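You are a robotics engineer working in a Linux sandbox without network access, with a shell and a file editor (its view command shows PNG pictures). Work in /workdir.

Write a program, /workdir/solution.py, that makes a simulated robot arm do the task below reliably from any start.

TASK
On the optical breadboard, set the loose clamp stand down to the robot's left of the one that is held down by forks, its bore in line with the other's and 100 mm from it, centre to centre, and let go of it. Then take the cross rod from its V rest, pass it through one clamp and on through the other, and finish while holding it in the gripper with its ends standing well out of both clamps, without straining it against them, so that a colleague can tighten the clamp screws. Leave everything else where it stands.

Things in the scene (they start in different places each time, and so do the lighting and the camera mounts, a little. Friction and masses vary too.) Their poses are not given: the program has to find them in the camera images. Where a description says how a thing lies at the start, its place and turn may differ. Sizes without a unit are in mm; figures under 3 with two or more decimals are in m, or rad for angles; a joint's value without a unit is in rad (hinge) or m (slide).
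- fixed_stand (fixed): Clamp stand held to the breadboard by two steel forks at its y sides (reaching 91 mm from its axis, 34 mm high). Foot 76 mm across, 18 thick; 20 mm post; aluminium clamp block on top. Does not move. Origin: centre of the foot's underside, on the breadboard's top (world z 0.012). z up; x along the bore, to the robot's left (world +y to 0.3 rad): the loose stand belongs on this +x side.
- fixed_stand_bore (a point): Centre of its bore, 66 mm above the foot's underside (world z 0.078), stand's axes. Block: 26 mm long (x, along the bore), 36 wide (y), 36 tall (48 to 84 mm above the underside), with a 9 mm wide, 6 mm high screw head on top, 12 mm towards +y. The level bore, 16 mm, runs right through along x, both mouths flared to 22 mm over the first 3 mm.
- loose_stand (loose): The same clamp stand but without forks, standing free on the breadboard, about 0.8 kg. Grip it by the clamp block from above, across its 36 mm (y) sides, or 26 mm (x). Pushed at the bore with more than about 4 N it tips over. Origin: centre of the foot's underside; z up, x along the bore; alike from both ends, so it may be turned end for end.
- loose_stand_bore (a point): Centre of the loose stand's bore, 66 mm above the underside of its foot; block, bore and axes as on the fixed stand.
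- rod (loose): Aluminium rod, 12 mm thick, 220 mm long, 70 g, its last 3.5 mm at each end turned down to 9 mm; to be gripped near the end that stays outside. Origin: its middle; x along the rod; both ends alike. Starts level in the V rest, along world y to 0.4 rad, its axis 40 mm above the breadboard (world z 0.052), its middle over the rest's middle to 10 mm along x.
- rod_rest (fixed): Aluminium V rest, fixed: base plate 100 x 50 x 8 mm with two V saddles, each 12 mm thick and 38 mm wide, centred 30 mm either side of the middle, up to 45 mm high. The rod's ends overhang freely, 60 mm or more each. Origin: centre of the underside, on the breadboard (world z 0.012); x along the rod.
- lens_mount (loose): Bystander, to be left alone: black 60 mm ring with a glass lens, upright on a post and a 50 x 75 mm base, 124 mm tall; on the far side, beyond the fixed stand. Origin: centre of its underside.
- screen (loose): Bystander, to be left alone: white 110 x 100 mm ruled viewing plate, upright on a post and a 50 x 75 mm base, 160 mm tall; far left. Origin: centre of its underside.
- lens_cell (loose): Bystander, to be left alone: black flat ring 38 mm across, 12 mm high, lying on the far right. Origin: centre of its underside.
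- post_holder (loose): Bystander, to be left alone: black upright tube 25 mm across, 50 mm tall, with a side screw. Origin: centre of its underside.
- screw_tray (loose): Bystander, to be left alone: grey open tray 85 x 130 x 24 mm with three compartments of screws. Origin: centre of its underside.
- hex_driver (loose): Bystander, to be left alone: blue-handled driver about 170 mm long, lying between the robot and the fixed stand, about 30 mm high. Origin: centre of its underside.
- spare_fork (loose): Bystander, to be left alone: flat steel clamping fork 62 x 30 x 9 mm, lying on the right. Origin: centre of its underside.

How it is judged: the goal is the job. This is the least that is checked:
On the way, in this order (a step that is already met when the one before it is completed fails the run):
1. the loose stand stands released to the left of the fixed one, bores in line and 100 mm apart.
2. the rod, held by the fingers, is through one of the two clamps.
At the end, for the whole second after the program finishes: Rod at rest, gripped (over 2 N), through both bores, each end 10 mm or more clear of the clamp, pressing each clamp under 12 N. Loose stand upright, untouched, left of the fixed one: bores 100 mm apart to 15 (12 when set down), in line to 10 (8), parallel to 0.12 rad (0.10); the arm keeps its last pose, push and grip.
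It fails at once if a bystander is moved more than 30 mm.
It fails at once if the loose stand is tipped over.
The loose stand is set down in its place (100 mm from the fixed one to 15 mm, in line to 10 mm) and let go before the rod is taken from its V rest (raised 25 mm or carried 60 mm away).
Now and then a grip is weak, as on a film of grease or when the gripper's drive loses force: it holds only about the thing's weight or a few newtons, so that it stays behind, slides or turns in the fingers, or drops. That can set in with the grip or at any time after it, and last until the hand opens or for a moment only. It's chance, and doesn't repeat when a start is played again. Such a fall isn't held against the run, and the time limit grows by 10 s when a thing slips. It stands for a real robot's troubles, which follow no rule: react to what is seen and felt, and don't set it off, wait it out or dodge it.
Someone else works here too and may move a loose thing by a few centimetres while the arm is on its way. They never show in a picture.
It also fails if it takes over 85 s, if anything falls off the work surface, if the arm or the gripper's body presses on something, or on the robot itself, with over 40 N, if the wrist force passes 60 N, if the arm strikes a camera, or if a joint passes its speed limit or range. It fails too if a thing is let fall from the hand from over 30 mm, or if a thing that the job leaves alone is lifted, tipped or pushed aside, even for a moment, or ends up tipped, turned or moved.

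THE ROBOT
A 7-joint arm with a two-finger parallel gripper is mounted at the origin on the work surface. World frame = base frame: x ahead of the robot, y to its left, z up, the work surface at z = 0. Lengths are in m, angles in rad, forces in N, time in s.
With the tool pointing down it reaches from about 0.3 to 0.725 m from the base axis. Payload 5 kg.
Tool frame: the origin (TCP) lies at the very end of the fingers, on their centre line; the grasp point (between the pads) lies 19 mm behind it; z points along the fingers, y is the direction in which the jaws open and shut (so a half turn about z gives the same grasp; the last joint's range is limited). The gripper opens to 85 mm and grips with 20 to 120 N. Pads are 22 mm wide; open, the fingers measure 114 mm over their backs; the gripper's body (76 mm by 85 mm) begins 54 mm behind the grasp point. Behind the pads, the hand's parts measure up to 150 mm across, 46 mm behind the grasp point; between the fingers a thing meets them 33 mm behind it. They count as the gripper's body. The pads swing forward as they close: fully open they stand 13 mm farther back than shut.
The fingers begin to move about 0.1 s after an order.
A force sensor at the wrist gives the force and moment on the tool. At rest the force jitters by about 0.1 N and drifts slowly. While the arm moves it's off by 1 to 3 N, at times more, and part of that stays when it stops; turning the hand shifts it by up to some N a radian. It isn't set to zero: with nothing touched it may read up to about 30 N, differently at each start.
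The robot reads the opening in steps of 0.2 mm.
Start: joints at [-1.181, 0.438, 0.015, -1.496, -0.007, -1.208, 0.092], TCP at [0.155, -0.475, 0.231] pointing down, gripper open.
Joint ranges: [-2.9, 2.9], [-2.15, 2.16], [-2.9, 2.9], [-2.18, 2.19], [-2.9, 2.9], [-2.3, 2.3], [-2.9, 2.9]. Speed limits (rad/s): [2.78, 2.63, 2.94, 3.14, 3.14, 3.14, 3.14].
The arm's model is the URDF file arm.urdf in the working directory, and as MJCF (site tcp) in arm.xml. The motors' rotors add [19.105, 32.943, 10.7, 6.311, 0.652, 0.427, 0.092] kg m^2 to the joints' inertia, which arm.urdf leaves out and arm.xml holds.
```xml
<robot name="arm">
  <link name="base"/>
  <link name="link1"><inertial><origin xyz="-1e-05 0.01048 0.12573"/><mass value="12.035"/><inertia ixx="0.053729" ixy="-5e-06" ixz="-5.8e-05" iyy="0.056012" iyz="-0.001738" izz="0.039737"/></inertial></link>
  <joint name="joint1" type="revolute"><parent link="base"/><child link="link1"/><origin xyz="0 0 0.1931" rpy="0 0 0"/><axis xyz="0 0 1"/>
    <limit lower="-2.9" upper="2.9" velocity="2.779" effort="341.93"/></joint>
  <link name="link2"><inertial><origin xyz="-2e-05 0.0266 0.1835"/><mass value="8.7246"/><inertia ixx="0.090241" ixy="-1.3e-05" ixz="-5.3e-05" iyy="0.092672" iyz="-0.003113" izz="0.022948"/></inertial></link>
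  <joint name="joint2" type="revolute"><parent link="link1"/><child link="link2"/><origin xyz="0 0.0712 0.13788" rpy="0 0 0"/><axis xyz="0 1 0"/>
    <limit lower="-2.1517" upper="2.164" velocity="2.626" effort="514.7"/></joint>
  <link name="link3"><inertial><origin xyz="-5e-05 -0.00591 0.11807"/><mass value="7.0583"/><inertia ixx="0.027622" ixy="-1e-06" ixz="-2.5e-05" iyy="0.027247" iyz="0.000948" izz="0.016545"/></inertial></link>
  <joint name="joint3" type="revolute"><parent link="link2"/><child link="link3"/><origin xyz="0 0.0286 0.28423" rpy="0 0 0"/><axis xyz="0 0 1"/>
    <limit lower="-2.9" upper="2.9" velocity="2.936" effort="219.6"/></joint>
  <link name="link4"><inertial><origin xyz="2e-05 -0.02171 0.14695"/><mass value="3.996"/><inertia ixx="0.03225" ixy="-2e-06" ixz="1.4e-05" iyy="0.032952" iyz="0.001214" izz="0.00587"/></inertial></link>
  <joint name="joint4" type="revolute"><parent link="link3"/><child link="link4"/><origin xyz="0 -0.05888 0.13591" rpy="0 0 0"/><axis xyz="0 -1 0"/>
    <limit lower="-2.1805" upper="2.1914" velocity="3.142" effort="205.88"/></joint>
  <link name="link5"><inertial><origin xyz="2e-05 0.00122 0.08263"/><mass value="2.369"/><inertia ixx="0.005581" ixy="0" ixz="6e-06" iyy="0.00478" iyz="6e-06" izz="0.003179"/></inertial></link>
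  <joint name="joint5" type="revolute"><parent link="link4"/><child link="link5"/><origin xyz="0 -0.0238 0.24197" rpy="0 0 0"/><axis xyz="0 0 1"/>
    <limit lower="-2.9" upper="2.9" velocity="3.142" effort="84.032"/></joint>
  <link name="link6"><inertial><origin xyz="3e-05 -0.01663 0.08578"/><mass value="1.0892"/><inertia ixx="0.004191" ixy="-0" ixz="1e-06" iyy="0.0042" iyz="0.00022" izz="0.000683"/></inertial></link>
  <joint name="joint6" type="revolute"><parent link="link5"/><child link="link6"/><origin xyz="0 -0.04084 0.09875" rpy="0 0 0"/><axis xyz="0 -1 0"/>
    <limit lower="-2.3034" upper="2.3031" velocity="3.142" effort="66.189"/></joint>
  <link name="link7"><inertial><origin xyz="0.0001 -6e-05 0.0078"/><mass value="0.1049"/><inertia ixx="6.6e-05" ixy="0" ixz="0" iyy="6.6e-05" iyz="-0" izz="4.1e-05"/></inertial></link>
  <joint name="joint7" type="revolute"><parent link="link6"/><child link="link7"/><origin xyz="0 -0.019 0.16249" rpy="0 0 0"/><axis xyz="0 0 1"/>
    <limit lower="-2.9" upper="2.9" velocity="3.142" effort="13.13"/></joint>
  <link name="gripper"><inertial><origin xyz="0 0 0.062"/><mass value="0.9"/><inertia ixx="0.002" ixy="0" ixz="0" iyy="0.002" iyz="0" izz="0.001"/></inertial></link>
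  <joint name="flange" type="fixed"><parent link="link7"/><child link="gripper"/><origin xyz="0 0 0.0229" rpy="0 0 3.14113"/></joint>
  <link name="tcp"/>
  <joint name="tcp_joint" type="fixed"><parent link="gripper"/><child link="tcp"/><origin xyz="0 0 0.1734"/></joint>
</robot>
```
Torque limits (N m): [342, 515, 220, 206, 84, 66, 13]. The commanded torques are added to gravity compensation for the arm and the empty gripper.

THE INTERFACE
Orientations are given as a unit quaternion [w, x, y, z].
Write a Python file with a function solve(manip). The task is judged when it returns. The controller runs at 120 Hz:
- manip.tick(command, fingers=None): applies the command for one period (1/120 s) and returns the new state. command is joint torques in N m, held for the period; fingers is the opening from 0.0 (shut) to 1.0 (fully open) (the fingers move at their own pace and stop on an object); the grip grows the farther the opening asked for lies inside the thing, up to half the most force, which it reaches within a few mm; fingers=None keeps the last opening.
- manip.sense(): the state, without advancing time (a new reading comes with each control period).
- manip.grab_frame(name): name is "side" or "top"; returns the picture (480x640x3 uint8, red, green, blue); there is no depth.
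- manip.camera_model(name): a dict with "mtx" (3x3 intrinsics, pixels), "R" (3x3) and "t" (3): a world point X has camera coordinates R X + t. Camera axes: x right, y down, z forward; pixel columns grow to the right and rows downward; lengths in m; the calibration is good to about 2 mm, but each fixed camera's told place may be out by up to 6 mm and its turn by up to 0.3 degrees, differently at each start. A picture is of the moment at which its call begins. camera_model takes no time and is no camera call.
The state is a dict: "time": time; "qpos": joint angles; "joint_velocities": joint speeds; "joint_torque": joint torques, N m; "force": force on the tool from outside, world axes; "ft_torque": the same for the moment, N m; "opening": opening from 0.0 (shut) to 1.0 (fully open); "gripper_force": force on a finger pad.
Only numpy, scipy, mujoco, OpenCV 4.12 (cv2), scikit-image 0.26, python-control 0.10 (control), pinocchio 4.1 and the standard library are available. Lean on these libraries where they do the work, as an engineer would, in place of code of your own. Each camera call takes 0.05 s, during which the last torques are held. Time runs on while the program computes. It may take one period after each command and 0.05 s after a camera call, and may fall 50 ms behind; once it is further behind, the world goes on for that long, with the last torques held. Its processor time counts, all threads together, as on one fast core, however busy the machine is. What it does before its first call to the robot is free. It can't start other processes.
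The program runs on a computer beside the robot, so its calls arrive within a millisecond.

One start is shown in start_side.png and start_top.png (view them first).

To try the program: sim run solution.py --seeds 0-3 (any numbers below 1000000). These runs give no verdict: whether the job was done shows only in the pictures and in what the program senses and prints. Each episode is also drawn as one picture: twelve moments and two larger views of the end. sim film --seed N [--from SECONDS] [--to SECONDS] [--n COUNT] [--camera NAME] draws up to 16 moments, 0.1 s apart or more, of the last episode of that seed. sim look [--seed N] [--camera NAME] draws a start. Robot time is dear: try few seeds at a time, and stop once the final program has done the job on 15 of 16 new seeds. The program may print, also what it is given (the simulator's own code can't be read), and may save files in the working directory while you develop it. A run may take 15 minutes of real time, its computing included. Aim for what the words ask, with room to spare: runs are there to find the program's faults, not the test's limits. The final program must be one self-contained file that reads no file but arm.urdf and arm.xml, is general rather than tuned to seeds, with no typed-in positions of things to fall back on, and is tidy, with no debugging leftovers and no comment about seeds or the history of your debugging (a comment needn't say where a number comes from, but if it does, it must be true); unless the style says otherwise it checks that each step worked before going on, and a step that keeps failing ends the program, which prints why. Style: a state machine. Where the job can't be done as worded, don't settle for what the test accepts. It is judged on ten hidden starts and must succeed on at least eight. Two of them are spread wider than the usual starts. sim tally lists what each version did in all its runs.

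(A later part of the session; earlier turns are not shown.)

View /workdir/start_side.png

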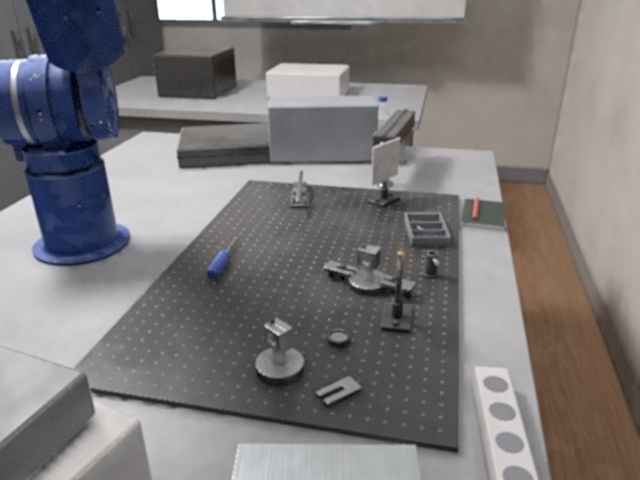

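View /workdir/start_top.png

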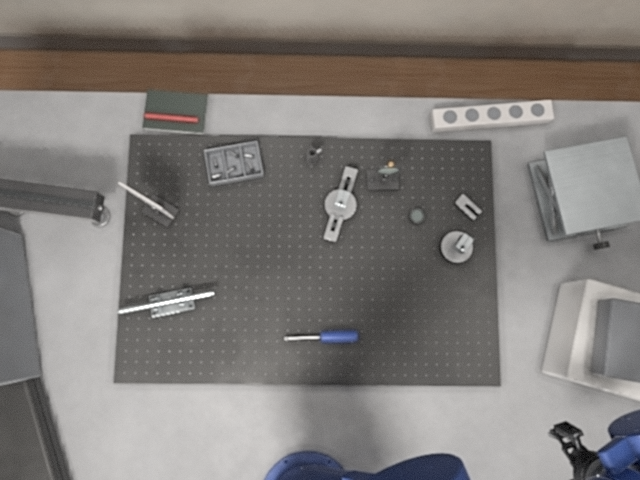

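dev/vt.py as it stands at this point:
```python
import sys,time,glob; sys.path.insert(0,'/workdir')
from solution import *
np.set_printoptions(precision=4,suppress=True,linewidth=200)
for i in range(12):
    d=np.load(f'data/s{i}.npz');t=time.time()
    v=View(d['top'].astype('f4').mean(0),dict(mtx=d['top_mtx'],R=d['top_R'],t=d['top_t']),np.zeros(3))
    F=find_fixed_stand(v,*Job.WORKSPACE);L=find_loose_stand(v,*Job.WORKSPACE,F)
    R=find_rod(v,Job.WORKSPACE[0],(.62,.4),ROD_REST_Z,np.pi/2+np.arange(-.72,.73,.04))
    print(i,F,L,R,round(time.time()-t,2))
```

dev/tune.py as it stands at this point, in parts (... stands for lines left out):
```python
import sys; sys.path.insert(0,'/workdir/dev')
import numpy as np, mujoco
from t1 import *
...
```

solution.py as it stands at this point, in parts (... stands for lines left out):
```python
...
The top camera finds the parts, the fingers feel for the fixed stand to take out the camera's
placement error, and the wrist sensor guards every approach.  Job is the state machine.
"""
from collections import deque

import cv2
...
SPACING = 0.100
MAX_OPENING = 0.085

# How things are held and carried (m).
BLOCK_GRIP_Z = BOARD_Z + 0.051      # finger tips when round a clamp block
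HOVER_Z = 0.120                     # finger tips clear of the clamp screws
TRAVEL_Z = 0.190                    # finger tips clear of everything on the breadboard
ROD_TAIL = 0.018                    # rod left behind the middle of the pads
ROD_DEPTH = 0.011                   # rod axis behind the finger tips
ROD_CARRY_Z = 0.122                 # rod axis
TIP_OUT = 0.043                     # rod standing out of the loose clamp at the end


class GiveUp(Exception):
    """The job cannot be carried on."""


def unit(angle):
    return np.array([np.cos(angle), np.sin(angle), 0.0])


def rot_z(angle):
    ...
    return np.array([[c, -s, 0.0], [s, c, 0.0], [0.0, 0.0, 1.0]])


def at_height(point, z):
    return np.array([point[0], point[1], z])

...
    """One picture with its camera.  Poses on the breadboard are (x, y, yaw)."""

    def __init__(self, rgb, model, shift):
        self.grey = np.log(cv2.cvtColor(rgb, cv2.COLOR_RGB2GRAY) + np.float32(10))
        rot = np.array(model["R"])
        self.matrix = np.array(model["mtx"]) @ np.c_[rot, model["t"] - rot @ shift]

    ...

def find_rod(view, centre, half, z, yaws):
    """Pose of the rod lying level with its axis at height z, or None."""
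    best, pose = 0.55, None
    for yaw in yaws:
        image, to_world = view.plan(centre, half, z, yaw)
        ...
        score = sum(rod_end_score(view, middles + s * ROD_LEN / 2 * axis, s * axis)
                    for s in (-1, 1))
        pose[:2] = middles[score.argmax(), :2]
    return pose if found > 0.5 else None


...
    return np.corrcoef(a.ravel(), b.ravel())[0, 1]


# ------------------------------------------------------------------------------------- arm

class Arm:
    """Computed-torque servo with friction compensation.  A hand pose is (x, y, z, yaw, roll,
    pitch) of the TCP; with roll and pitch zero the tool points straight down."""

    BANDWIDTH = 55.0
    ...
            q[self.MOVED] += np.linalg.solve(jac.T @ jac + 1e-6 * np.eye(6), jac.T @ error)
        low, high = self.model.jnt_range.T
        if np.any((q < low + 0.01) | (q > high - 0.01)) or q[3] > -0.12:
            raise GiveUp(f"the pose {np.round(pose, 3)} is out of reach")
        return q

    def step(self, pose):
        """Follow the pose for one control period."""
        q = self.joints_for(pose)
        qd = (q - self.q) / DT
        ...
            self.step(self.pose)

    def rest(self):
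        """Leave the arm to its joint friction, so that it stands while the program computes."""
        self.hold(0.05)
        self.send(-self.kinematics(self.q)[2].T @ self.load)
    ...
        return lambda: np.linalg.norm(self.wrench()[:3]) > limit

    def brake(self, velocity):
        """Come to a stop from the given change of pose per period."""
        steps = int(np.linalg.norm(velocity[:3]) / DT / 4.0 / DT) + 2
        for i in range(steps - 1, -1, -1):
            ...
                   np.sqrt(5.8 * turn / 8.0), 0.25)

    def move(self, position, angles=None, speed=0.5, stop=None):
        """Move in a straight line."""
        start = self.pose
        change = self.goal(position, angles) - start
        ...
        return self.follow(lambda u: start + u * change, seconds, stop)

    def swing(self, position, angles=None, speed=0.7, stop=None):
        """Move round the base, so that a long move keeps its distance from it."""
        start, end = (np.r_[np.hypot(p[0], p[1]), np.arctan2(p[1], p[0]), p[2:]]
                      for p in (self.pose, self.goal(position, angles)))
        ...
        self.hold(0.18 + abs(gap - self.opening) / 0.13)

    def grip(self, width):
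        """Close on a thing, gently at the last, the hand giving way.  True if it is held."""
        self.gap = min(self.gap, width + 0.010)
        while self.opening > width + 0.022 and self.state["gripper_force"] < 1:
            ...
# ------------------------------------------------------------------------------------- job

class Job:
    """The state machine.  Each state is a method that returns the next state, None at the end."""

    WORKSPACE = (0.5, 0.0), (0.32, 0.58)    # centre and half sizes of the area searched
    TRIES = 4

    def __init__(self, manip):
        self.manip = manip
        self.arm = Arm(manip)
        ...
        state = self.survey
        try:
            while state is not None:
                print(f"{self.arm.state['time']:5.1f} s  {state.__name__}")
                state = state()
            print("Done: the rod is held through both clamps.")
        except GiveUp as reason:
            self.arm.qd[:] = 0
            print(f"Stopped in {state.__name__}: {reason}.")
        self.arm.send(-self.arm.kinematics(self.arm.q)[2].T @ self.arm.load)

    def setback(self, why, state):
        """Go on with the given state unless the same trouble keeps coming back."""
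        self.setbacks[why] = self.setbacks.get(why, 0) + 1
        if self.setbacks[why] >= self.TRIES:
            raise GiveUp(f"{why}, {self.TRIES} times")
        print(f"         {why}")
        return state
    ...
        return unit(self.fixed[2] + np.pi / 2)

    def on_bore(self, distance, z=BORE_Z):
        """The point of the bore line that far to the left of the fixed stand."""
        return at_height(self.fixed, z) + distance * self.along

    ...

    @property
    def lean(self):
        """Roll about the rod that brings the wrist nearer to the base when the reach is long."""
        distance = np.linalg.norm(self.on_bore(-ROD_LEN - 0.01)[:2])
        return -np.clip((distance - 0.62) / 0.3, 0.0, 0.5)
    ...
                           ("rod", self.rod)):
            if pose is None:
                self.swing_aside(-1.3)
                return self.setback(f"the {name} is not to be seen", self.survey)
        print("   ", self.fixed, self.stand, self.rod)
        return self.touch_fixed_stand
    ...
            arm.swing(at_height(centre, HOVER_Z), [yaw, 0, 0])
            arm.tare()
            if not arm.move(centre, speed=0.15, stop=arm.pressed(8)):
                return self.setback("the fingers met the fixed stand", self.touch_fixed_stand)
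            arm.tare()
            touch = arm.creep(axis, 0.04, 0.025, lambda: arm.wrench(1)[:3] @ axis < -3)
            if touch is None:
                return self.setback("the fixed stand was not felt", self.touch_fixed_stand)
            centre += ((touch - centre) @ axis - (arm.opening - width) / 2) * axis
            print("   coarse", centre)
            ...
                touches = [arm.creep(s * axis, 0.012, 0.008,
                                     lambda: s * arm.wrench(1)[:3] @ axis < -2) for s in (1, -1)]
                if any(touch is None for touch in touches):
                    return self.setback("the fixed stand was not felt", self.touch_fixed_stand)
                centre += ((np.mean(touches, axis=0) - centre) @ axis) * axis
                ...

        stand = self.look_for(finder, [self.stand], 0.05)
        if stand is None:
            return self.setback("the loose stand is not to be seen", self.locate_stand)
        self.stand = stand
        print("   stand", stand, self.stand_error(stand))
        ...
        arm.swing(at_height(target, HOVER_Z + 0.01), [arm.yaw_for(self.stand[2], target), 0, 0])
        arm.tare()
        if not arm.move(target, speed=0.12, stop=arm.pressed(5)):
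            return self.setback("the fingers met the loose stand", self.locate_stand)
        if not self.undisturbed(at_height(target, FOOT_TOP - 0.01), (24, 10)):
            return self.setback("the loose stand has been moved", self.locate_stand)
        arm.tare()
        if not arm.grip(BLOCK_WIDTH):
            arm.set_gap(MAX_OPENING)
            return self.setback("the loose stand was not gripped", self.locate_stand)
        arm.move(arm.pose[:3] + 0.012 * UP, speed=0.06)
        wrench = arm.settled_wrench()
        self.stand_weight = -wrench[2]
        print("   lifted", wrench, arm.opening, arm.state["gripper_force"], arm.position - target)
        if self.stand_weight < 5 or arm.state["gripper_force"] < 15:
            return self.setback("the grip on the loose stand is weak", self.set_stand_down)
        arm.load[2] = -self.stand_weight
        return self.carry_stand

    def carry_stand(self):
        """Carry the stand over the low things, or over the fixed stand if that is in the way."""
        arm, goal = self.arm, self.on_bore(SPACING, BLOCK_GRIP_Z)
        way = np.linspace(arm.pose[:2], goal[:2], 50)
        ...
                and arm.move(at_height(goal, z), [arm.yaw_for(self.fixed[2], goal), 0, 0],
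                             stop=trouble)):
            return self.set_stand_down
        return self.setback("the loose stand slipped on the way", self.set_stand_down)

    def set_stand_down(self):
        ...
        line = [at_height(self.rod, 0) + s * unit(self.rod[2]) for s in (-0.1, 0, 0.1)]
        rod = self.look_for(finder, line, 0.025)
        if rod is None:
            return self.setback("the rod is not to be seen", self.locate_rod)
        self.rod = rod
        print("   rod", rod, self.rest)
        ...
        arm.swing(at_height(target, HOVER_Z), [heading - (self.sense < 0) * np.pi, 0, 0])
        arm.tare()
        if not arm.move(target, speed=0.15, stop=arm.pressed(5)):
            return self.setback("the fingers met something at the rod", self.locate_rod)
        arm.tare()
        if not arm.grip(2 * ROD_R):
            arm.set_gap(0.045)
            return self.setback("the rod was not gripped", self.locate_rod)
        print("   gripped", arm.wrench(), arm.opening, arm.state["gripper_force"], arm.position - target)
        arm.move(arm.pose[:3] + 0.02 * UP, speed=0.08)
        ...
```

```bash
cd /workdir; python - <<'E'
s=open('solution.py').read()
head=s[:s.index('# ------------------------------------------------------------------------------------- arm')]
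head=head.replace('''        self.grey = np.log(cv2.cvtColor(rgb, cv2.COLOR_RGB2GRAY) + np.float32(10))
''','''        # Blue weighs most, so that the driver's handle shows against the breadboard.
        self.grey = np.log(cv2.transform(rgb, np.float32([[0.2, 0.3, 0.5]])) + np.float32(10))
''')
a=head.index('# How things are held');b=head.index('class GiveUp')
head=head[:a]+'''# How things are held and carried (m).
BLOCK_GRIP_Z = BOARD_Z + 0.051      # TCP when the fingers are round a clamp block
HOVER_Z = 0.115                     # TCP clear of the clamp screws
APPROACH_Z = 0.145                  # TCP clear of the lens mount
TRAVEL_Z = 0.200                    # TCP clear of everything on the breadboard
ROD_TAIL = 0.018                    # rod left behind the middle of the pads
ROD_DEPTH = 0.011                   # rod axis behind the finger tips
ROD_CARRY_Z = 0.122                 # rod axis
BORE_PLAY = 0.002                   # between rod and bore, all round

# Stations of the rod's tip along the bore line, from the middle of the fixed stand (m).
BEFORE_CLAMPS = -0.028
LOOSE_EXIT = SPACING + BLOCK_LEN / 2
THROUGH_CLAMPS = LOOSE_EXIT + 0.042


'''+head[b:]
head=head.replace("best, pose = 0.55, None","best, pose = 0.5, None").replace("return pose if found > 0.5 else None","return pose if found > 0.35 else None")
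head+='''class Clutter:
    """How far each place on the breadboard is from the nearest outline in a picture."""

    def __init__(self, view, centre, half):
        image, self.to_world = view.plan(centre, half, BOARD_Z + 0.01)
        contrast = cv2.morphologyEx(cv2.medianBlur(image, 5), cv2.MORPH_GRADIENT, np.ones((4, 4)))
        self.room = 0.002 * cv2.distanceTransform(np.uint8(contrast < 0.16), cv2.DIST_L2, 3)

    def clearance(self, points):
        """Clearance at a 2-D array of world points; none outside the map."""
        cells = (points[..., :2] - self.to_world[:2, 2]) @ np.linalg.inv(self.to_world[:2, :2]).T
        return cv2.remap(self.room, cells.astype(np.float32), None, cv2.INTER_LINEAR)


'''.join(['',''])
open('/tmp/head.py','w').write(head)
E
cat > /tmp/tail.py <<'E'
class Clutter:
    """How far each place on the breadboard is from the nearest outline in a picture."""

    def __init__(self, view, centre, half):
        image, self.to_world = view.plan(centre, half, BOARD_Z + 0.01)
        contrast = cv2.morphologyEx(cv2.medianBlur(image, 5), cv2.MORPH_GRADIENT, np.ones((4, 4)))
        self.room = 0.002 * cv2.distanceTransform(np.uint8(contrast < 0.16), cv2.DIST_L2, 3)

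    def clearance(self, points):
        """Clearance at a 2-D array of world points; zero outside the map."""
        cells = (points[..., :2] - self.to_world[:2, 2]) @ np.linalg.inv(self.to_world[:2, :2]).T
        return cv2.remap(self.room, cells.astype(np.float32), None, cv2.INTER_LINEAR)


# ------------------------------------------------------------------------------------- arm

class Arm:
    """Computed-torque servo with friction compensation.  A hand pose is (x, y, z, yaw, roll,
    pitch) of the TCP; with roll and pitch zero the tool points straight down."""

    BANDWIDTH = 55.0
    COULOMB = np.array([18.0, 39.0, 20.0, 12.2, 4.3, 5.0, 0.85])
    VISCOUS = np.array([22.0, 37.0, 15.0, 9.0, 1.5, 1.3, 0.38])
    TOP_SPEED = 0.72 * np.array([2.78, 2.63, 2.94, 3.14, 3.14, 3.14, 3.14])
    MOVED = [0, 1, 3, 4, 5, 6]      # joint 3 stays put, which keeps the elbow up
    WRIST_TURN = 2.55               # the part of the last joint's range that is planned with
    FIRM_GRIP = 48.0                # a sound grip puts about 60 N on a pad

    def __init__(self, manip):
        self.model = mujoco.MjModel.from_xml_path("arm.xml")
        self.model.opt.gravity[:] = 0
        self.data = mujoco.MjData(self.model)
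        self.manip = manip
        self.state = manip.sense()
        self.q, self.qd = self.state["qpos"].copy(), np.zeros(7)
        self.friction = self.COULOMB.copy()
        self.gap = MAX_OPENING
        self.weight = 0.0           # of the thing carried
        self.slipped = False        # the grip has been weak since the fingers closed
        self.readings = deque([np.r_[self.state["force"], self.state["ft_torque"]]], maxlen=20)
        self.zero = self.readings[0]
        position, rot, _ = self.kinematics(self.q)
        self.pose = np.r_[position, Rotation.from_matrix(rot * [1, -1, -1]).as_euler("ZXY")]

    # Kinematics

    def kinematics(self, q):
        self.data.qpos[:] = q
        mujoco.mj_kinematics(self.model, self.data)
        mujoco.mj_comPos(self.model, self.data)
        jac = np.zeros((6, 7))
        mujoco.mj_jacSite(self.model, self.data, jac[:3], jac[3:], 0)
        return self.data.site_xpos[0].copy(), self.data.site_xmat[0].reshape(3, 3).copy(), jac

    @staticmethod
    def rotation(pose):
        return Rotation.from_euler("ZXY", pose[3:]).as_matrix() * [1, -1, -1]

    def joints_for(self, pose, near):
        """Joint angles for a pose, close to the given ones."""
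        q, goal = near.copy(), self.rotation(pose)
        for _ in range(2):
            position, rot, jac = self.kinematics(q)
            error = np.r_[pose[:3] - position, 0.5 * np.cross(rot.T, goal.T).sum(axis=0)]
            jac = jac[:, self.MOVED]
            q[self.MOVED] += np.linalg.solve(jac.T @ jac + 1e-6 * np.eye(6), jac.T @ error)
        low, high = self.model.jnt_range.T
        if np.any((q < low + 0.01) | (q > high - 0.01)) or q[3] > -0.12:
            raise GiveUp(f"the pose {np.round(pose, 3)} is out of reach")
        return q

    def yaw_for(self, yaw, position):
        """A hand yaw, or its half turn, that the wrist reaches there with the least turning."""
        options = [y for y in yaw + np.pi * np.arange(-4, 5)
                   if abs(y - bearing(position)) < self.WRIST_TURN]
        return min(options, key=lambda y: abs(y - self.pose[3]))

    def hides(self, eye, points, turn=0.0):
        """Whether the arm, swung by turn and taken as spheres, hides a point from a camera."""
        tcp = self.kinematics(self.q + turn * np.eye(7)[0])[0]
        chain = np.c_[np.r_[self.data.xpos[2:8], [tcp]], [0.12, 0.11, 0.1, 0.07, 0.07, 0.07, 0.05]]
        spheres = [np.linspace(a, b, 7) for a, b in zip(chain, chain[1:])]
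        for link, offset, radius in ((4, 0.11, 0.1), (6, 0.08, 0.06)):      # motor housings
            sideways = self.data.xmat[link].reshape(3, 3)[:, 1]
            spheres.append([np.r_[self.data.xpos[link] + offset * sideways, radius]])
        spheres = np.vstack(spheres)
        rays = np.array(points) - eye
        rays /= np.linalg.norm(rays, axis=1, keepdims=True)
        miss = np.linalg.norm(np.cross(spheres[:, None, :3] - eye, rays), axis=2)
        return bool(np.any(miss < spheres[:, 3:]))

    # Servo

    def step(self, pose):
        """Follow the pose for one control period."""
        q = self.joints_for(pose, self.q)
        qd = (q - self.q) / DT
        qdd = (qd - self.qd) / DT
        speed = self.state["joint_velocities"]
        error, w = self.q - self.state["qpos"], self.BANDWIDTH
        self.data.qpos[:], self.data.qvel[:] = self.state["qpos"], qd
        mujoco.mj_forward(self.model, self.data)
        torque = np.zeros(7)
        mujoco.mj_mulM(self.model, self.data, torque,
                       qdd + w * w * error + 1.6 * w * ((qd + self.qd) / 2 - speed))
        # The friction level is learnt from the lag; a joint at rest needs more to break away.
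        learnt = 3 * DT * w * w * self.model.dof_armature * error * np.tanh(qd / 0.01)
        self.friction = np.clip(self.friction + learnt, 0.6 * self.COULOMB, 1.5 * self.COULOMB)
        level = self.friction * (0.95 + 0.25 * np.exp(-(speed / 0.004) ** 2))
        torque += level * np.tanh((qd + 10 * error) / 0.001) + self.VISCOUS * qd
        self.q, self.qd, self.pose = q, qd, np.array(pose)
        self.send(torque + self.data.qfrc_bias)

    def send(self, torque):
        payload = self.weight * self.kinematics(self.q)[2][2]
        self.state = self.manip.tick(torque + payload, self.gap / MAX_OPENING)
        self.readings.append(np.r_[self.state["force"], self.state["ft_torque"]])
        self.slipped |= self.weak

    def hold(self, seconds):
        for _ in range(round(seconds / DT)):
            self.step(self.pose)

    def rest(self):
        """Leave the arm to its joint friction, so that it stands while the program computes."""
        self.hold(0.05)
        self.send(np.zeros(7))

    # Senses

    @property
    def position(self):
        return self.kinematics(self.state["qpos"])[0]

    @property
    def opening(self):
        return self.state["opening"] * MAX_OPENING

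    @property
    def weak(self):
        return self.state["gripper_force"] < self.FIRM_GRIP

    def holds(self, width):
        return -0.004 < self.opening - width < 0.002

    def wrench(self, samples=3):
        """Force and moment since the last tare, world axes: the median of the latest readings."""
        return np.median(list(self.readings)[-samples:], axis=0) - self.zero

    def force(self, samples=3):
        return np.linalg.norm(self.wrench(samples)[:3])

    def settled_wrench(self):
        self.hold(0.25)
        return self.wrench(20)

    def tare(self):
        self.zero = self.zero + self.settled_wrench()

    # Moves.  Each returns False (creep: the place) when its stop condition cuts it short.

    def brake(self, change):
        """Come to a stop from the given change of pose per period."""
        steps = int(max(np.linalg.norm(change[:3]) / 4, np.abs(change[3:]).max() / 15) / DT ** 2)
        for i in range(steps, -1, -1):
            self.step(self.pose + change * i / (steps + 1))

    def follow(self, path, speed, stop=None):
        """Run smoothly along path(0..1), within the hand's speed and the joints' limits."""
        poses = np.array([path(u) for u in np.linspace(0, 1, 17)])
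        joints = [self.q]
        for pose in poses[1:]:
            joints.append(self.joints_for(pose, joints[-1]))
        turn = 16 * np.abs(np.diff(joints, axis=0)).max(axis=0)
        length = np.linalg.norm(np.diff(poses[:, :3], axis=0), axis=1).sum()
        # A minimum-jerk move peaks at 1.875 d/T in speed and 5.8 d/T^2 in acceleration.
        seconds = max(1.875 * length / speed, 1.875 * np.max(turn / self.TOP_SPEED),
                      np.sqrt(5.8 * length / 1.8), np.sqrt(5.8 * turn.max() / 7.0), 0.1)
        steps = int(np.ceil(seconds / DT))
        for i in range(1, steps + 1):
            u, before = i / steps, self.pose
            self.step(path(u ** 3 * (10 - 15 * u + 6 * u * u)))
            if stop is not None and stop():
                self.brake(self.pose - before)
                return False
        return True

    def move(self, position, angles=None, speed=0.5, stop=None):
        """Move in a straight line."""
        start = self.pose
        change = np.r_[position, start[3:] if angles is None else angles] - start
        return self.follow(lambda u: start + u * change, speed, stop)

    def swing(self, position, angles, stop=None):
        """Move round the base, so that a long move keeps its distance from it."""
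        start, end = (np.r_[radius(p), bearing(p), p[2:]]
                      for p in (self.pose, np.r_[position, angles]))

        def path(u):
            p = start + u * (end - start)
            return np.r_[p[0] * unit(p[1])[:2], p[2:]]

        return self.follow(path, 0.7, stop)

    def rise(self, z, stop=None):
        """Go up to z at least; at long reach the hand draws in once it is above the clamps."""
        if self.pose[2] > z - 0.001:
            return True
        if z <= HOVER_Z or radius(self.pose) < 0.68:
            return self.move(at_height(self.pose, z), stop=stop)
        return (self.rise(HOVER_Z, stop)
                and self.move(at_height(0.68 * unit(bearing(self.pose)), z), stop=stop))

    def creep(self, direction, distance, speed, stop):
        """Advance steadily.  Returns the TCP where the stop condition was met, else None."""
        velocity = 0.0
        while distance > 1e-5:
            velocity = min(speed, velocity + 0.5 * DT, np.sqrt(distance), distance / DT)
            distance -= velocity * DT
            change = np.r_[velocity * DT * direction, 0, 0, 0]
            self.step(self.pose + change)
            if stop():
                found, back = self.position, self.pose[:3] - 2 * change[:3]
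                self.brake(change)
                self.move(back)
                return found
        return None

    # Fingers

    def open_to(self, gap):
        self.gap, self.weight = gap, 0.0
        self.hold(0.18 + abs(gap - self.opening) / 0.13)

    def grip(self, width):
        """Close on a thing, gently at the last, the hand giving way.  True if it is held."""
        self.tare()
        self.gap = min(self.gap, width + 0.008)
        self.hold(max(self.opening - self.gap, 0) / 0.13)
        velocity = np.zeros(3)
        for _ in range(round(0.8 / DT)):
            self.gap = max(self.gap - 0.03 * DT, width - 0.008)
            velocity += 0.3 * (0.0004 * deadband(self.wrench(1)[:3], 2.0) - velocity)
            self.step(self.pose + np.r_[velocity * DT, 0, 0, 0])
        self.slipped = self.weak
        return self.holds(width)


# ------------------------------------------------------------------------------------- job

class Job:
    """The state machine.  Each state is a method that returns the next state, None at the end.

    survey > touch_fixed_stand > locate_stand > grip_stand > carry_stand > set_stand_down >
    locate_stand > locate_rod > grip_rod > carry_rod > gauge_rod > line_up_rod > push_rod >
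    check_result.  The other states get the rod back into a sound grip after a slip.
    """

    WORKSPACE = (0.5, 0.0), (0.32, 0.58)    # centre and half sizes of the area searched
    TRIES = 4

    def __init__(self, manip):
        self.manip = manip
        self.arm = Arm(manip)
        self.shift = np.zeros(3)            # takes out the error in the top camera's place
        self.setbacks = Counter()
        self.fixed = self.stand = self.rod = self.v_rest = None
        self.clutter = self.side_before = None
        # The rod in the hand: its direction along the tool's x (+1 or -1), how far its tip
        # is from the pads, and the hand pitch that makes it level.
        self.sense, self.reach, self.pitch = 1, ROD_LEN - ROD_TAIL, 0.0

    def run(self):
        state = self.survey
        try:
            while state is not None:
                print(f"{self.arm.state['time']:5.1f} s  {state.__name__}")
                state = state()
            print("Done: the rod is held through both clamps.")
        except GiveUp as reason:
            print(f"Stopped in {state.__name__}: {reason}.")
        self.arm.rest()

    def setback(self, why, state):
        """Go on with the given state unless the same trouble keeps coming back."""
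        self.setbacks[why] += 1
        if self.setbacks[why] >= self.TRIES:
            raise GiveUp(f"{why}, {self.TRIES} times")
        print(f"         {why}")
        return state

    # Geometry

    @property
    def along(self):
        return unit(self.fixed[2])

    @property
    def across(self):
        return unit(self.fixed[2] + np.pi / 2)

    def on_bore(self, station, z=BORE_Z):
        """The point of the bore line that far to the left of the fixed stand."""
        return at_height(self.fixed, z) + station * self.along

    @property
    def tip_station(self):
        return (self.arm.pose[:3] - self.on_bore(0)) @ self.along + self.reach

    @property
    def lean(self):
        """Roll about the rod that brings the wrist nearer to the base when the reach is long."""
        return -np.clip((radius(self.on_bore(-ROD_LEN - 0.01)) - 0.64) / 0.33, 0.0, 0.55)

    def rod_hand(self, tip, turn=0.0):
        """TCP position and hand angles that hold the rod along the bores, its tip at a point."""
        heading = self.fixed[2] + turn
        angles = np.array([heading - (self.sense < 0) * np.pi,
                           self.sense * self.lean, self.sense * self.pitch])
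        tool_z = self.arm.rotation(np.r_[tip, angles])[:, 2]
        return tip - self.reach * unit(heading) + ROD_DEPTH * tool_z, angles

    def stand_in_place(self, slack):
        offset = at_height(self.stand, BORE_Z) - self.on_bore(SPACING)
        errors = offset @ self.along, offset @ self.across, wrap_half(self.stand[2] - self.fixed[2])
        return np.all(np.abs(errors) < slack * np.array([0.005, 0.0015, 0.08]))

    def in_v_rest(self, rod):
        along, across, _ = at_height(rod - self.v_rest, 0) @ rot_z(self.v_rest[2])
        return (abs(along) < 0.03 and abs(across) < 0.003
                and abs(wrap_half(rod[2] - self.v_rest[2])) < 0.03)

    def clearance(self, points):
        """Room round a 2-D array of points: the surveyed clutter and the two stands' feet."""
        feet = [np.linalg.norm(points[..., :2] - stand[:2], axis=-1) - FOOT_R
                for stand in (self.fixed, self.stand)]
        return np.min([self.clutter.clearance(points - self.shift), *feet], axis=0)

    # Looking

    def look(self, camera, frames=1):
        self.arm.rest()
        rgb = np.mean([self.manip.grab_frame(camera) for _ in range(frames)], 0, np.float32)
        shift = self.shift if camera == "top" else np.zeros(3)
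        return View(rgb, self.manip.camera_model(camera), shift)

    def hidden(self, points, margin, turn=0.0):
        """Whether the arm hides from the top camera anything within the margin of the points."""
        model = self.manip.camera_model("top")
        rings = np.vstack([point + margin * CIRCLE[::10] for point in points])
        return self.arm.hides(-np.array(model["R"]).T @ model["t"], rings, turn)

    def swing_aside(self, to_bearing):
        arm = self.arm
        place = np.clip(radius(arm.pose), 0.40, 0.52) * unit(to_bearing)
        arm.rise(TRAVEL_Z)
        arm.swing(at_height(place, TRAVEL_Z), [arm.pose[3] + to_bearing - bearing(arm.pose), 0, 0])

    def look_for(self, finder, points, margin):
        """Swing just far enough aside to look at the points where a thing should be; if it is
        not there, far enough to search everywhere."""
        arm = self.arm
        if points:
            arm.rise(TRAVEL_Z)
            arm.rest()
            turns = sorted([0.0, *(np.linspace(-1.3, 1.3, 27) - bearing(arm.pose))], key=abs)
            turn = next((t for t in turns if not self.hidden(points, margin, t)), 0.0)
            if turn:
                self.swing_aside(bearing(arm.pose) + turn)
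            pose = finder(self.look("top", 2), False)
            if pose is not None:
                return pose
        self.swing_aside(np.copysign(1.3, arm.pose[1]))
        return finder(self.look("top", 2), True)

    # States: finding things

    def survey(self):
        view = self.look("top", 3)
        self.clutter = Clutter(view, *self.WORKSPACE)
        self.fixed = find_fixed_stand(view, *self.WORKSPACE)
        if self.fixed is not None:
            self.stand = find_loose_stand(view, *self.WORKSPACE, self.fixed)
        self.rod = find_rod(view, self.WORKSPACE[0], (0.62, 0.40), ROD_REST_Z,
                            np.pi / 2 + np.arange(-0.8, 0.81, 0.04))
        for name, pose in (("fixed stand", self.fixed), ("loose stand", self.stand),
                           ("rod", self.rod)):
            if pose is None:
                self.swing_aside(-np.copysign(1.3, self.arm.pose[1]))
                return self.setback(f"the {name} is not to be seen", self.survey)
        return self.touch_fixed_stand

    def feel_block(self, axis, width, fine):
        """Middle of the fixed block along an axis, felt with the pads, which stand round it."""
        arm = self.arm

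        def touch(direction, speed):
            return arm.creep(direction, arm.opening - width + 0.002, speed,
                             lambda: arm.wrench(1)[:3] @ direction < -3)

        start = arm.pose[:3]
        arm.tare()
        found = touch(axis, 0.025)
        if found is None:
            return None
        middle = start + ((found - start) @ axis - (arm.opening - width) / 2) * axis
        if fine:
            arm.move(middle)
            arm.open_to(width + 0.005)
            sides = [touch(s * axis, 0.008) for s in (1, -1)]
            if any(side is None for side in sides):
                return None
            middle += ((np.mean(sides, axis=0) - middle) @ axis) * axis
        return middle

    def touch_fixed_stand(self):
        """Feel where the fixed stand really is, and correct the camera by the difference."""
        arm, centre = self.arm, at_height(self.fixed, BLOCK_GRIP_Z)
        arm.rise(HOVER_Z)
        for axis, width, fine in ((self.along, BLOCK_LEN, False), (self.across, BLOCK_WIDTH, True)):
            arm.gap = width + 0.042
            arm.swing(at_height(centre, HOVER_Z if fine else APPROACH_Z),
                      [arm.yaw_for(bearing(axis) + np.pi / 2, centre), 0, 0])
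            arm.tare()
            if not arm.move(centre, speed=0.15, stop=lambda: arm.force() > 8):
                return self.setback("the fingers met the fixed stand", self.touch_fixed_stand)
            centre = self.feel_block(axis, width, fine)
            if centre is None:
                return self.setback("the fixed stand was not felt", self.touch_fixed_stand)
            arm.gap = width + 0.02
            arm.move(centre)
            arm.rise(HOVER_Z)
        self.shift[:2] = centre[:2] - self.fixed[:2]
        for pose in (self.fixed, self.stand, self.rod):
            pose[:2] += self.shift[:2]
        self.v_rest = self.rod.copy()
        return self.locate_stand

    # States: the loose stand

    def locate_stand(self):
        """Find the loose stand; go on to the rod if it stands in its place."""
        def finder(view, everywhere):
            area = self.WORKSPACE if everywhere else (self.stand, (0.12, 0.12))
            return find_loose_stand(view, *area, self.fixed)

        stand = self.look_for(finder, [at_height(self.stand, FOOT_TOP)], 0.055)
        if stand is None:
            return self.setback("the loose stand is not to be seen", self.locate_stand)
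        self.stand = stand
        if self.stand_in_place(1.0):
            return self.locate_rod
        self.side_before = self.look("side")
        if np.linalg.norm(stand[:2] - self.on_bore(SPACING)[:2]) < 0.02:
            return self.setback("the loose stand is not quite in its place", self.grip_stand)
        return self.grip_stand

    def grip_stand(self):
        arm, above, moved = self.arm, BLOCK_TOP + 0.005, "the loose stand has been moved"
        arm.gap = 0.075
        arm.swing(at_height(self.stand, APPROACH_Z), [arm.yaw_for(self.stand[2], self.stand), 0, 0])
        arm.move(at_height(self.stand, above))
        # The arm now hides the stand from above, but its foot still shows from the side.
        # After two alarms the picture is distrusted, and only the force guards the fingers.
        foot = at_height(self.stand, FOOT_TOP - 0.005)
        if (self.setbacks[moved] < 2
                and likeness(self.side_before, self.look("side"), foot, (24, 10)) < 0.85):
            return self.setback(moved, self.locate_stand)
        arm.tare()
        if arm.creep(-UP, above - BLOCK_GRIP_Z, 0.025, lambda: arm.force(1) > 5) is not None:
            return self.setback("the fingers met the loose stand", self.locate_stand)
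        if not arm.grip(BLOCK_WIDTH):
            arm.open_to(0.075)
            return self.setback("the loose stand was not gripped", self.locate_stand)
        arm.move(arm.pose[:3] + 0.008 * UP, speed=0.05)
        weight = -arm.settled_wrench()[2]
        if weight < 4.5 or arm.slipped:
            return self.setback("the grip on the loose stand is weak", self.set_stand_down)
        arm.weight = weight
        return self.carry_stand

    def carry_stand(self):
        """Carry the stand over the low things, or over the fixed stand if that is in the way."""
        arm, goal = self.arm, self.on_bore(SPACING)
        way = np.linspace(arm.pose[:2], goal[:2], 50)
        crosses = np.linalg.norm(way - self.fixed[:2], axis=1).min() < 0.075
        z = BLOCK_GRIP_Z + (0.110 if crosses else 0.070)

        def lost():
            return not arm.holds(BLOCK_WIDTH) or np.linalg.norm(arm.wrench()[:2]) > 12

        if not arm.move(at_height(arm.pose, z), stop=lambda: arm.slipped):
            return self.setback("the grip on the loose stand is weak", self.set_stand_down)
        if not arm.move(at_height(goal, z), [arm.yaw_for(self.fixed[2], goal), 0, 0], stop=lost):
            return self.setback("the loose stand slipped on the way", self.set_stand_down)
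        return self.set_stand_down

    def set_stand_down(self):
        """Lower the stand until its weight is taken off the hand, and let go.  The last part is
        slow for as far as the stand could have slid in the fingers."""
        arm = self.arm

        def landed():
            return arm.wrench(1)[2] > 5 or not arm.holds(BLOCK_WIDTH)

        if arm.holds(BLOCK_WIDTH):
            arm.tare()
            for z, speed in ((0.036, 0.12), (0.003, 0.025), (-0.003, 0.008)):
                if arm.creep(-UP, arm.pose[2] - BLOCK_GRIP_Z - z, speed, landed) is not None:
                    break
        arm.open_to(0.07)
        self.stand[:2] = arm.pose[:2]
        return self.locate_stand

    # States: the rod

    def locate_rod(self):
        def finder(view, everywhere):
            if not everywhere:
                rod = find_rod(view, self.v_rest, (0.2, 0.05), ROD_REST_Z, [self.v_rest[2]])
                return rod if rod is not None and self.in_v_rest(rod) else None
            rod = find_rod(view, self.WORKSPACE[0], (0.6, 0.6), ROD_REST_Z,
                           np.arange(0, np.pi, 0.04))
            if rod is None or self.in_v_rest(rod):
                return rod
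            return find_rod(view, rod, (0.2, 0.05), BOARD_Z + ROD_R, [rod[2]])

        line = [] if self.rod is None else [at_height(self.rod, ROD_REST_Z) + s * unit(self.rod[2])
                                            for s in np.linspace(-0.11, 0.11, 5)]
        self.rod = self.look_for(finder, line, 0.025)
        if self.rod is None:
            return self.setback("the rod is not to be seen", self.locate_rod)
        return self.grip_rod if self.in_v_rest(self.rod) else self.pick_up_stray_rod

    def rod_trouble(self):
        return self.arm.slipped or self.arm.force() > 8

    def grip_rod(self):
        """Grip the right-hand end, with the half turn of the hand that suits the whole way."""
        arm, heading = self.arm, self.rod[2]
        self.reach, self.pitch = ROD_LEN - ROD_TAIL, 0.0
        target = (at_height(self.rod, ROD_REST_Z - ROD_DEPTH)
                  - (self.reach - ROD_LEN / 2) * unit(heading))
        places = [(heading, target), *((self.fixed[2], self.on_bore(s)) for s in (-0.23, -0.04))]
        twist = {s: max(abs(yaw - (s < 0) * np.pi - bearing(p)) for yaw, p in places)
                 for s in (1, -1)}
        usable = [s for s in twist if twist[s] < arm.WRIST_TURN] or [min(twist, key=twist.get)]
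        self.sense = min(usable, key=lambda s: abs(heading - (s < 0) * np.pi - arm.pose[3]))
        arm.gap = 0.036
        arm.swing(at_height(target, APPROACH_Z), [heading - (self.sense < 0) * np.pi, 0, 0])
        arm.tare()
        if not arm.move(target, speed=0.18, stop=lambda: arm.force() > 6):
            return self.setback("the fingers met something at the rod", self.locate_rod)
        if not arm.grip(2 * ROD_R):
            arm.open_to(0.036)
            return self.setback("the rod was not gripped", self.locate_rod)
        if not arm.move(at_height(arm.pose, ROD_CARRY_Z - ROD_DEPTH), speed=0.2,
                        stop=self.rod_trouble):
            if arm.holds(2 * ROD_R):
                arm.move(target, speed=0.1, stop=lambda: arm.force() > 15)
            arm.open_to(0.036)
            return self.setback("the rod slipped as it was lifted", self.locate_rod)
        return self.carry_rod

    def carry_rod(self):
        """Bring the rod's tip over the fixed block, beside its screw."""
        tip = self.on_bore(0, ROD_CARRY_Z) - 0.004 * self.across
        if not (self.arm.rise(ROD_CARRY_Z - ROD_DEPTH, self.rod_trouble)
                and self.arm.move(*self.rod_hand(tip), stop=self.rod_trouble)):
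            return self.setback("the rod slipped or caught on the way", self.recover_rod)
        return self.gauge_rod

    def gauge_rod(self):
        """See that the loose stand is still in place, and lay the rod's tip on the fixed block
        to learn whether the rod is level and as long as it should be."""
        arm = self.arm
        if not self.hidden([at_height(self.stand, FOOT_TOP)], 0.055):
            stand = find_loose_stand(self.look("top"), self.stand, (0.12, 0.12), self.fixed)
            self.stand = self.stand if stand is None else stand
        if not self.stand_in_place(1.6):
            return self.setback("the loose stand has left its place", self.recover_rod)
        arm.tare()
        start = arm.position
        touch = arm.creep(-UP, 0.028, 0.02,
                          lambda: arm.slipped or arm.wrench()[3:] @ self.across < -0.08)
        if touch is None or arm.slipped:
            return self.setback("the rod slipped or is not where it should be", self.recover_rod)
        droop = ROD_CARRY_Z + touch[2] - start[2] - (BLOCK_TOP + ROD_R)
        if abs(droop) > 0.007:
            return self.setback("the rod is askew in the fingers", self.recover_rod)
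        self.pitch -= deadband(droop, 0.001) / (self.reach * np.cos(self.lean))
        return self.line_up_rod

    def line_up_rod(self):
        above = BLOCK_TOP + ROD_R + 0.008
        for tip, speed in ((self.on_bore(0, above) - 0.004 * self.across, 0.2),
                           (self.on_bore(BEFORE_CLAMPS, above), 0.2),
                           (self.on_bore(BEFORE_CLAMPS), 0.1)):
            if not self.arm.move(*self.rod_hand(tip), speed=speed, stop=self.rod_trouble):
                return self.setback("the rod slipped or caught on the way", self.recover_rod)
        self.arm.tare()
        if self.arm.slipped:
            return self.setback("the rod slipped or caught on the way", self.recover_rod)
        return self.push_rod

    def push_rod(self):
        """Thread the rod through both clamps, slowly at their mouths."""
        arm = self.arm

        def trouble():
            return (arm.slipped or arm.force(1) > 12 or arm.force(7) > 4
                    or np.linalg.norm(arm.wrench(7)[3:]) > 0.4)

        for station, speed in ((-0.002, 0.02), (SPACING - 0.022, 0.06),
                               (SPACING - 0.002, 0.02), (THROUGH_CLAMPS, 0.05)):
            if arm.creep(self.along, station - self.tip_station, speed, trouble) is not None:
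                if arm.slipped and self.tip_station > SPACING - 0.004:
                    return self.setback("the grip on the rod is weak", self.regrip_in_clamps)
                why = "the grip on the rod is weak" if arm.slipped else "the rod is blocked"
                return self.setback(why, self.withdraw_rod)
        return self.check_result

    def felt_in_loose_clamp(self):
        """Swivel the rod a little about the fixed clamp: the loose one must stop it."""
        arm, home, station = self.arm, self.arm.pose, self.tip_station

        def pose(turn):
            tip = self.on_bore(0) + station * unit(self.fixed[2] + turn)
            return np.concatenate(self.rod_hand(tip, turn))

        arm.tare()
        free = arm.follow(lambda u: home + pose(0.04 * u) - pose(0), 0.003,
                          lambda: abs(arm.wrench()[5]) > 0.1)
        arm.move(home[:3], home[3:], speed=0.01)
        return not free

    def check_result(self):
        """Check the strain and the grip, and see the rod's end stand out of the loose clamp;
        where the arm hides that end, feel for the clamp."""
        arm = self.arm
        strain = np.linalg.norm(arm.settled_wrench()[:3])
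        stations = np.arange(LOOSE_EXIT + 0.005, THROUGH_CLAMPS + 0.025, 0.0005)
        ends = self.on_bore(stations[:, None])
        seen = False
        if not self.hidden([self.on_bore(THROUGH_CLAMPS)], 0.01):
            score = rod_end_score(self.look("top", 2), ends, self.along)
            seen = score.max() > 0.35
        if seen:
            self.reach += stations[score.argmax()] - self.tip_station
            print(f"         the rod stands {1000 * (self.tip_station - LOOSE_EXIT):.0f} mm out")
        through = seen or self.felt_in_loose_clamp()
        if arm.slipped:
            return self.setback("the grip on the rod is weak", self.regrip_in_clamps)
        if not through or strain > 5:
            return self.setback("the rod does not lie freely in both clamps", self.withdraw_rod)
        if self.tip_station < THROUGH_CLAMPS - 0.015:
            return self.setback("the rod does not stand out far enough", self.regrip_in_clamps)
        return None

    # States: recovering the rod

    def regrip_in_clamps(self):
        """Let both clamps hold the rod while the fingers take its end afresh."""
        arm, tip = self.arm, self.on_bore(self.tip_station)
        arm.open_to(0.02)
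        self.reach, self.pitch = ROD_LEN - ROD_TAIL, 0.0
        arm.move(*self.rod_hand(tip - BORE_PLAY * UP), speed=0.1)
        if not arm.grip(2 * ROD_R):
            return self.setback("the rod was not gripped", self.regrip_in_clamps)
        arm.move(*self.rod_hand(tip), speed=0.02)
        arm.tare()
        return self.push_rod

    def withdraw_rod(self):
        arm = self.arm
        if arm.holds(2 * ROD_R):
            if arm.creep(-self.along, self.tip_station - BEFORE_CLAMPS, 0.06,
                         lambda: arm.force(7) > 10) is not None:
                raise GiveUp("the rod is stuck in a clamp")
        if arm.weak or self.setbacks["the rod is blocked"] > 1:
            return self.recover_rod
        arm.slipped = False
        return self.carry_rod

    def recover_rod(self):
        """A rod that has turned in the fingers goes back to the V rest to be gripped afresh;
        one that the fingers cannot carry is first laid on the breadboard."""
        arm = self.arm
        arm.hold(0.2)
        if not arm.holds(2 * ROD_R):
            arm.open_to(0.036)
            self.rod = None
            return self.locate_rod
        return self.lay_rod_down if arm.weak else self.put_rod_back

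    def free_place_for_rod(self):
        """Where to draw the hand, the rod's tip trailing, for both to be over bare breadboard."""
        hand, forward = self.arm.pose[:3], self.sense * unit(self.arm.pose[3])
        back, aside = (grid.reshape(-1, 1) for grid in
                       np.meshgrid(np.arange(0, 0.32, 0.01), np.arange(-0.15, 0.151, 0.01)))
        moves = aside * np.cross(UP, forward) - back * forward
        places = hand + moves
        rod = places[:, None] + np.linspace(0, self.reach, 22)[:, None] * forward
        room = np.minimum(self.clearance(rod).min(axis=1),
                          self.clearance(places[:, None])[:, 0] - 0.02)
        trail = hand + 0.85 * self.reach * forward + np.linspace(0, moves, 30, axis=1)
        dragged_over = (self.clearance(trail) < 0.008).mean(axis=1) * np.linalg.norm(moves, axis=1)
        score = np.minimum(room, 0.018) - 0.02 * back[:, 0] - 0.05 * np.abs(aside[:, 0])
        score -= 0.1 * dragged_over + (np.abs(np.hypot(*places.T[:2]) - 0.53) > 0.16)
        return places[score.argmax()]

    def lay_rod_down(self):
        arm = self.arm
        arm.rest()
        place = self.free_place_for_rod()
        arm.tare()
        arm.rise(BORE_Z - ROD_DEPTH, lambda: arm.force() > 8)
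        arm.move(at_height(place, arm.pose[2]), [arm.pose[3], 0, 0], 0.2, lambda: arm.force() > 8)
        arm.tare()
        arm.creep(-UP, arm.pose[2] - BOARD_Z - 0.002, 0.035, lambda: arm.force(1) > 6)
        arm.open_to(0.022)
        arm.hold(0.3)
        self.rod = None
        return self.locate_rod

    def pick_up_stray_rod(self):
        """Grip a rod that lies outside the V rest, towards the end that has more room."""
        arm, missed = self.arm, "the stray rod was not gripped"
        ends = at_height(self.rod, 0) + np.outer([-0.075, 0.075], unit(self.rod[2]))
        cost = (np.abs(np.hypot(*ends.T[:2]) - 0.53) > 0.18) - self.clearance(ends[None])[0]
        end = ends[np.argsort(cost)[self.setbacks[missed] % 2]]
        yaw = arm.yaw_for(self.rod[2], end)
        self.sense = np.sign((at_height(self.rod, 0) - end) @ unit(yaw))
        self.reach = ROD_LEN / 2 + 0.075
        arm.gap = 0.034
        arm.swing(at_height(end, APPROACH_Z), [yaw, 0, 0])
        arm.tare()
        room = self.clearance(end[None, None])[0, 0]
        arm.move(at_height(end, BOARD_Z + 0.025 if room > 0.03 else BLOCK_TOP + 0.01),
                 speed=0.2, stop=lambda: arm.force() > 6)
        arm.creep(-UP, arm.pose[2], 0.02, lambda: arm.force(1) > 4)
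        arm.move(arm.pose[:3] + 0.0015 * UP)
        if not arm.grip(2 * ROD_R):
            arm.open_to(0.034)
            self.rod = None
            return self.setback(missed, self.locate_rod)
        return self.put_rod_back

    def put_rod_back(self):
        """Carry the rod high, in case it droops, and lower it into the V rest, which levels it."""
        arm = self.arm
        arm.slipped = arm.weak
        yaw = arm.yaw_for(self.v_rest[2], self.v_rest)
        place = at_height(self.v_rest, 0) - (self.reach - ROD_LEN / 2) * self.sense * unit(yaw)
        if not (arm.rise(TRAVEL_Z + 0.02, lambda: arm.slipped or arm.force() > 12)
                and arm.swing(at_height(place, TRAVEL_Z + 0.02), [yaw, 0, 0], self.rod_trouble)):
            return self.setback("the rod slipped or caught on the way back", self.recover_rod)
        arm.tare()
        if arm.move(at_height(place, ROD_REST_Z), speed=0.2, stop=lambda: arm.force() > 15):
            arm.creep(-UP, 0.033, 0.02, lambda: arm.weak or arm.wrench()[2] > 2.5)
        arm.open_to(0.036)
        self.rod = self.v_rest.copy()
        return self.locate_rod if self.stand_in_place(1.6) else self.locate_stand


def solve(manip):
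    Job(manip).run()
E
python - <<'E'
h=open('/tmp/head.py').read()
i=h.find('class Clutter')
if i>0: h=h[:i]
h=h.replace("from collections import deque","from collections import Counter, deque")
h=h.replace('''def at_height(''','''def radius(point):
    return np.hypot(point[0], point[1])


def bearing(point):
    return np.arctan2(point[1], point[0])


def at_height(''')
t=open('/tmp/tail.py').read().replace("for link, offset, radius in","for link, offset, size in").replace("offset * sideways, radius]","offset * sideways, size]")
open('/workdir/solution.py','w').write(h+t)
E
cd /workdir; python dev/vt.py; awk 'length>100' solution.py
python - <<'E'
s=open('dev/run.py').read()
s=s.replace("    if patch:","""    lk=S.likeness
    def lik(*a):
        r=lk(*a);print('   likeness',round(r,3));return r
    S.likeness=lik
    sp=job.stand_in_place
    def sip(k):
        o=S.at_height(job.stand,S.BORE_Z)-job.on_bore(.1);print('   stand err',np.array([o@job.along,o@job.across,S.wrap_half(job.stand[2]-job.fixed[2])]));return sp(k)
    job.stand_in_place=sip
    if patch:""")
open('dev/run.py','w').write(s)
E
cat > dev/wig.py <<'E'
import sys; sys.path.insert(0,'/workdir/dev')
import numpy as np, run
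S=run.S
def solve(manip):
    def patch(job):
        cr=job.check_result
        def check_result():
            r=cr(); a=job.arm; home=a.pose; a.tare()
            for d,n in((job.across,'across'),(S.UP,'up')):
                out=[]
                for s in(1,-1):
                    f=a.creep(s*d,0.005,0.004,lambda:np.linalg.norm(a.wrench()[3:])>0.08 or a.force()>2)
                    out.append(None if f is None else round(1e3*(f-home[:3])@d,2)); a.move(home[:3])
                print('   play',n,out)
            return r
        job.check_result=check_result
    run.solve(manip,patch)
E
time sim run dev/wig.py --seeds 8-11
```

```text
0 [ 0.5561 -0.0869  1.2779] [ 0.4069 -0.3459  1.36  ] [0.5316 0.2456 1.1695] 1.19
1 [0.5544 0.0007 1.841 ] [ 0.5237 -0.2211  4.02  ] [0.4577 0.3531 1.5991] 0.96
2 [0.5373 0.0264 1.325 ] [ 0.3536 -0.3137  4.58  ] [0.4527 0.2477 1.2907] 0.89
3 [ 0.4641 -0.0993  1.6206] [ 0.4051 -0.2281  6.14  ] [0.4328 0.2615 1.5801] 1.01
4 [0.5744 0.0053 1.3141] [ 0.4659 -0.2096  6.18  ] [0.4133 0.252  1.547 ] 1.03
5 [0.4744 0.1483 1.4371] [0.3228 0.2746 1.42  ] [ 0.4827 -0.1312  1.352 ] 0.99
6 [ 0.648  -0.1089  1.4989] [0.5801 0.2116 5.88  ] [ 0.4353 -0.3275  1.8541] 0.96
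7 [0.5002 0.0276 1.4097] [ 0.3915 -0.3664  4.12  ] [0.4776 0.3219 1.395 ] 0.89
8 [0.5231 0.0231 1.741 ] [0.5125 0.2186 2.08  ] [ 0.326  -0.3596  1.3721] 0.9
9 [ 0.6304 -0.0544  1.7331] [0.5244 0.3585 3.94  ] [ 0.4311 -0.2556  1.2194] 0.85
10 [ 0.5845 -0.0766  1.3582] [ 0.5088 -0.1798  4.06  ] [0.4309 0.3297 1.4386] 0.88
11 [ 0.4432 -0.1077  1.2909] [0.3318 0.337  0.58  ] [ 0.4794 -0.284   1.58  ] 0.95
seed 8: ran (42.59 s, 0.49 s of it while the program computed)
  peaks (forces smoothed over 0.04 s; joint_speed as a share of its limit): {'wrist_N': 10.65, 'joint_speed': 0.71}; upsets: ['loose_stand was moved 16 mm at 4.1 s']
  printed:
      0.0 s  survey
      0.1 s  touch_fixed_stand
     11.4 s  locate_stand
       stand err [ 0.1058 -0.0339  0.3194]
     12.8 s  grip_stand
       likeness 0.995
     17.9 s  carry_stand
     19.0 s  set_stand_down
     22.0 s  locate_stand
       stand err [ 0.0001 -0.0001 -0.0006]
     23.3 s  locate_rod
     23.5 s  grip_rod
     28.7 s  carry_rod
     30.1 s  gauge_rod
       stand err [ 0.0002 -0.0001  0.0194]
     31.7 s  line_up_rod
     33.0 s  push_rod
     38.0 s  check_result
             the rod stands 45 mm out
       play across [np.float64(2.29), np.float64(-0.36)]
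       play up [np.float64(2.74), np.float64(-0.23)]
    Done: the rod is held through both clamps.
    data/r1531_4812 fc [18.6948 38.7416 20.     12.1693  4.3823  5.0792  0.8921]
seed 9: ran (45.3 s, 0.35 s of it while the program computed)
  peaks (forces smoothed over 0.04 s; joint_speed as a share of its limit): {'wrist_N': 11.5, 'joint_speed': 0.72}; upsets: ['loose_stand was moved 22 mm at 13.2 s']
  printed:
      0.0 s  survey
      0.1 s  touch_fixed_stand
     11.5 s  locate_stand
       stand err [ 0.3246  0.0378 -0.9348]
     12.3 s  grip_stand
       likeness 0.049
             the loose stand has been moved
     14.2 s  locate_stand
       stand err [ 0.3171  0.0582 -0.9348]
     15.8 s  grip_stand
       likeness 0.993
     20.6 s  carry_stand
     22.2 s  set_stand_down
     25.3 s  locate_stand
       stand err [-0.0004  0.0001 -0.0148]
     26.8 s  locate_rod
     27.0 s  grip_rod
     31.7 s  carry_rod
     32.8 s  gauge_rod
       stand err [-0.0003  0.0001 -0.0348]
     34.2 s  line_up_rod
     35.6 s  push_rod
     40.6 s  check_result
             the rod stands 41 mm out
       play across [np.float64(2.06), np.float64(-1.8)]
       play up [np.float64(2.64), np.float64(-0.06)]
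    Done: the rod is held through both clamps.
    data/r1373_5130 fc [18.0705 39.0774 20.     12.4422  4.493   5.0395  0.867 ]
seed 10: ran (42.78 s, 0.33 s of it while the program computed)
  peaks (forces smoothed over 0.04 s; joint_speed as a share of its limit): {'wrist_N': 10.72, 'joint_speed': 0.71}
  printed:
      0.0 s  survey
      0.1 s  touch_fixed_stand
     11.2 s  locate_stand
       stand err [-0.2169  0.0524 -0.4594]
     12.0 s  grip_stand
       likeness 0.996
     16.8 s  carry_stand
     18.3 s  set_stand_down
     21.6 s  locate_stand
       stand err [-0.0004 -0.0001 -0.0394]
     23.0 s  locate_rod
     24.0 s  grip_rod
     28.3 s  carry_rod
     30.2 s  gauge_rod
       stand err [-0.0004 -0.0001 -0.0394]
     31.8 s  line_up_rod
     33.1 s  push_rod
     38.1 s  check_result
             the rod stands 43 mm out
       play across [np.float64(1.79), np.float64(-1.92)]
       play up [np.float64(2.86), np.float64(0.05)]
    Done: the rod is held through both clamps.
    data/r4165_4854 fc [18.9074 38.5684 20.     12.3119  4.4332  5.1101  0.8848]
seed 11: ran (44.27 s, 0.36 s of it while the program computed)
  peaks (forces smoothed over 0.04 s; joint_speed as a share of its limit): {'wrist_N': 11.71, 'joint_speed': 0.71}
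  printed:
      0.0 s  survey
      0.1 s  touch_fixed_stand
     10.7 s  locate_stand
       stand err [ 0.2968  0.23   -0.691 ]
     11.5 s  grip_stand
       likeness 0.541
             the loose stand has been moved
     13.3 s  locate_stand
       stand err [ 0.2967  0.2299 -0.711 ]
     14.7 s  grip_stand
       likeness 0.994
     19.5 s  carry_stand
     21.4 s  set_stand_down
     24.4 s  locate_stand
       stand err [ 0.001   0.0006 -0.011 ]
     25.8 s  locate_rod
     26.0 s  grip_rod
     30.6 s  carry_rod
     31.2 s  gauge_rod
       stand err [ 0.0011  0.0006 -0.011 ]
     32.8 s  line_up_rod
     34.1 s  push_rod
     39.1 s  check_result
             the rod stands 42 mm out
       play across [np.float64(2.21), np.float64(-1.49)]
       play up [np.float64(2.44), np.float64(-2.27)]
    Done: the rod is held through both clamps.
    data/r2522_5005 fc [18.3116 38.6804 20.     11.9732  4.2499  5.1656  0.8872]
seed 8 drawn, picture: /workdir/pics/film_25_8.png
seed 9 drawn, picture: /workdir/pics/film_25_9.png
seed 10 drawn, picture: /workdir/pics/film_25_10.png
seed 11 drawn, picture: /workdir/pics/film_25_11.png
4 run

real	2m30.096s
user	0m0.096s
sys	0m0.013s
```

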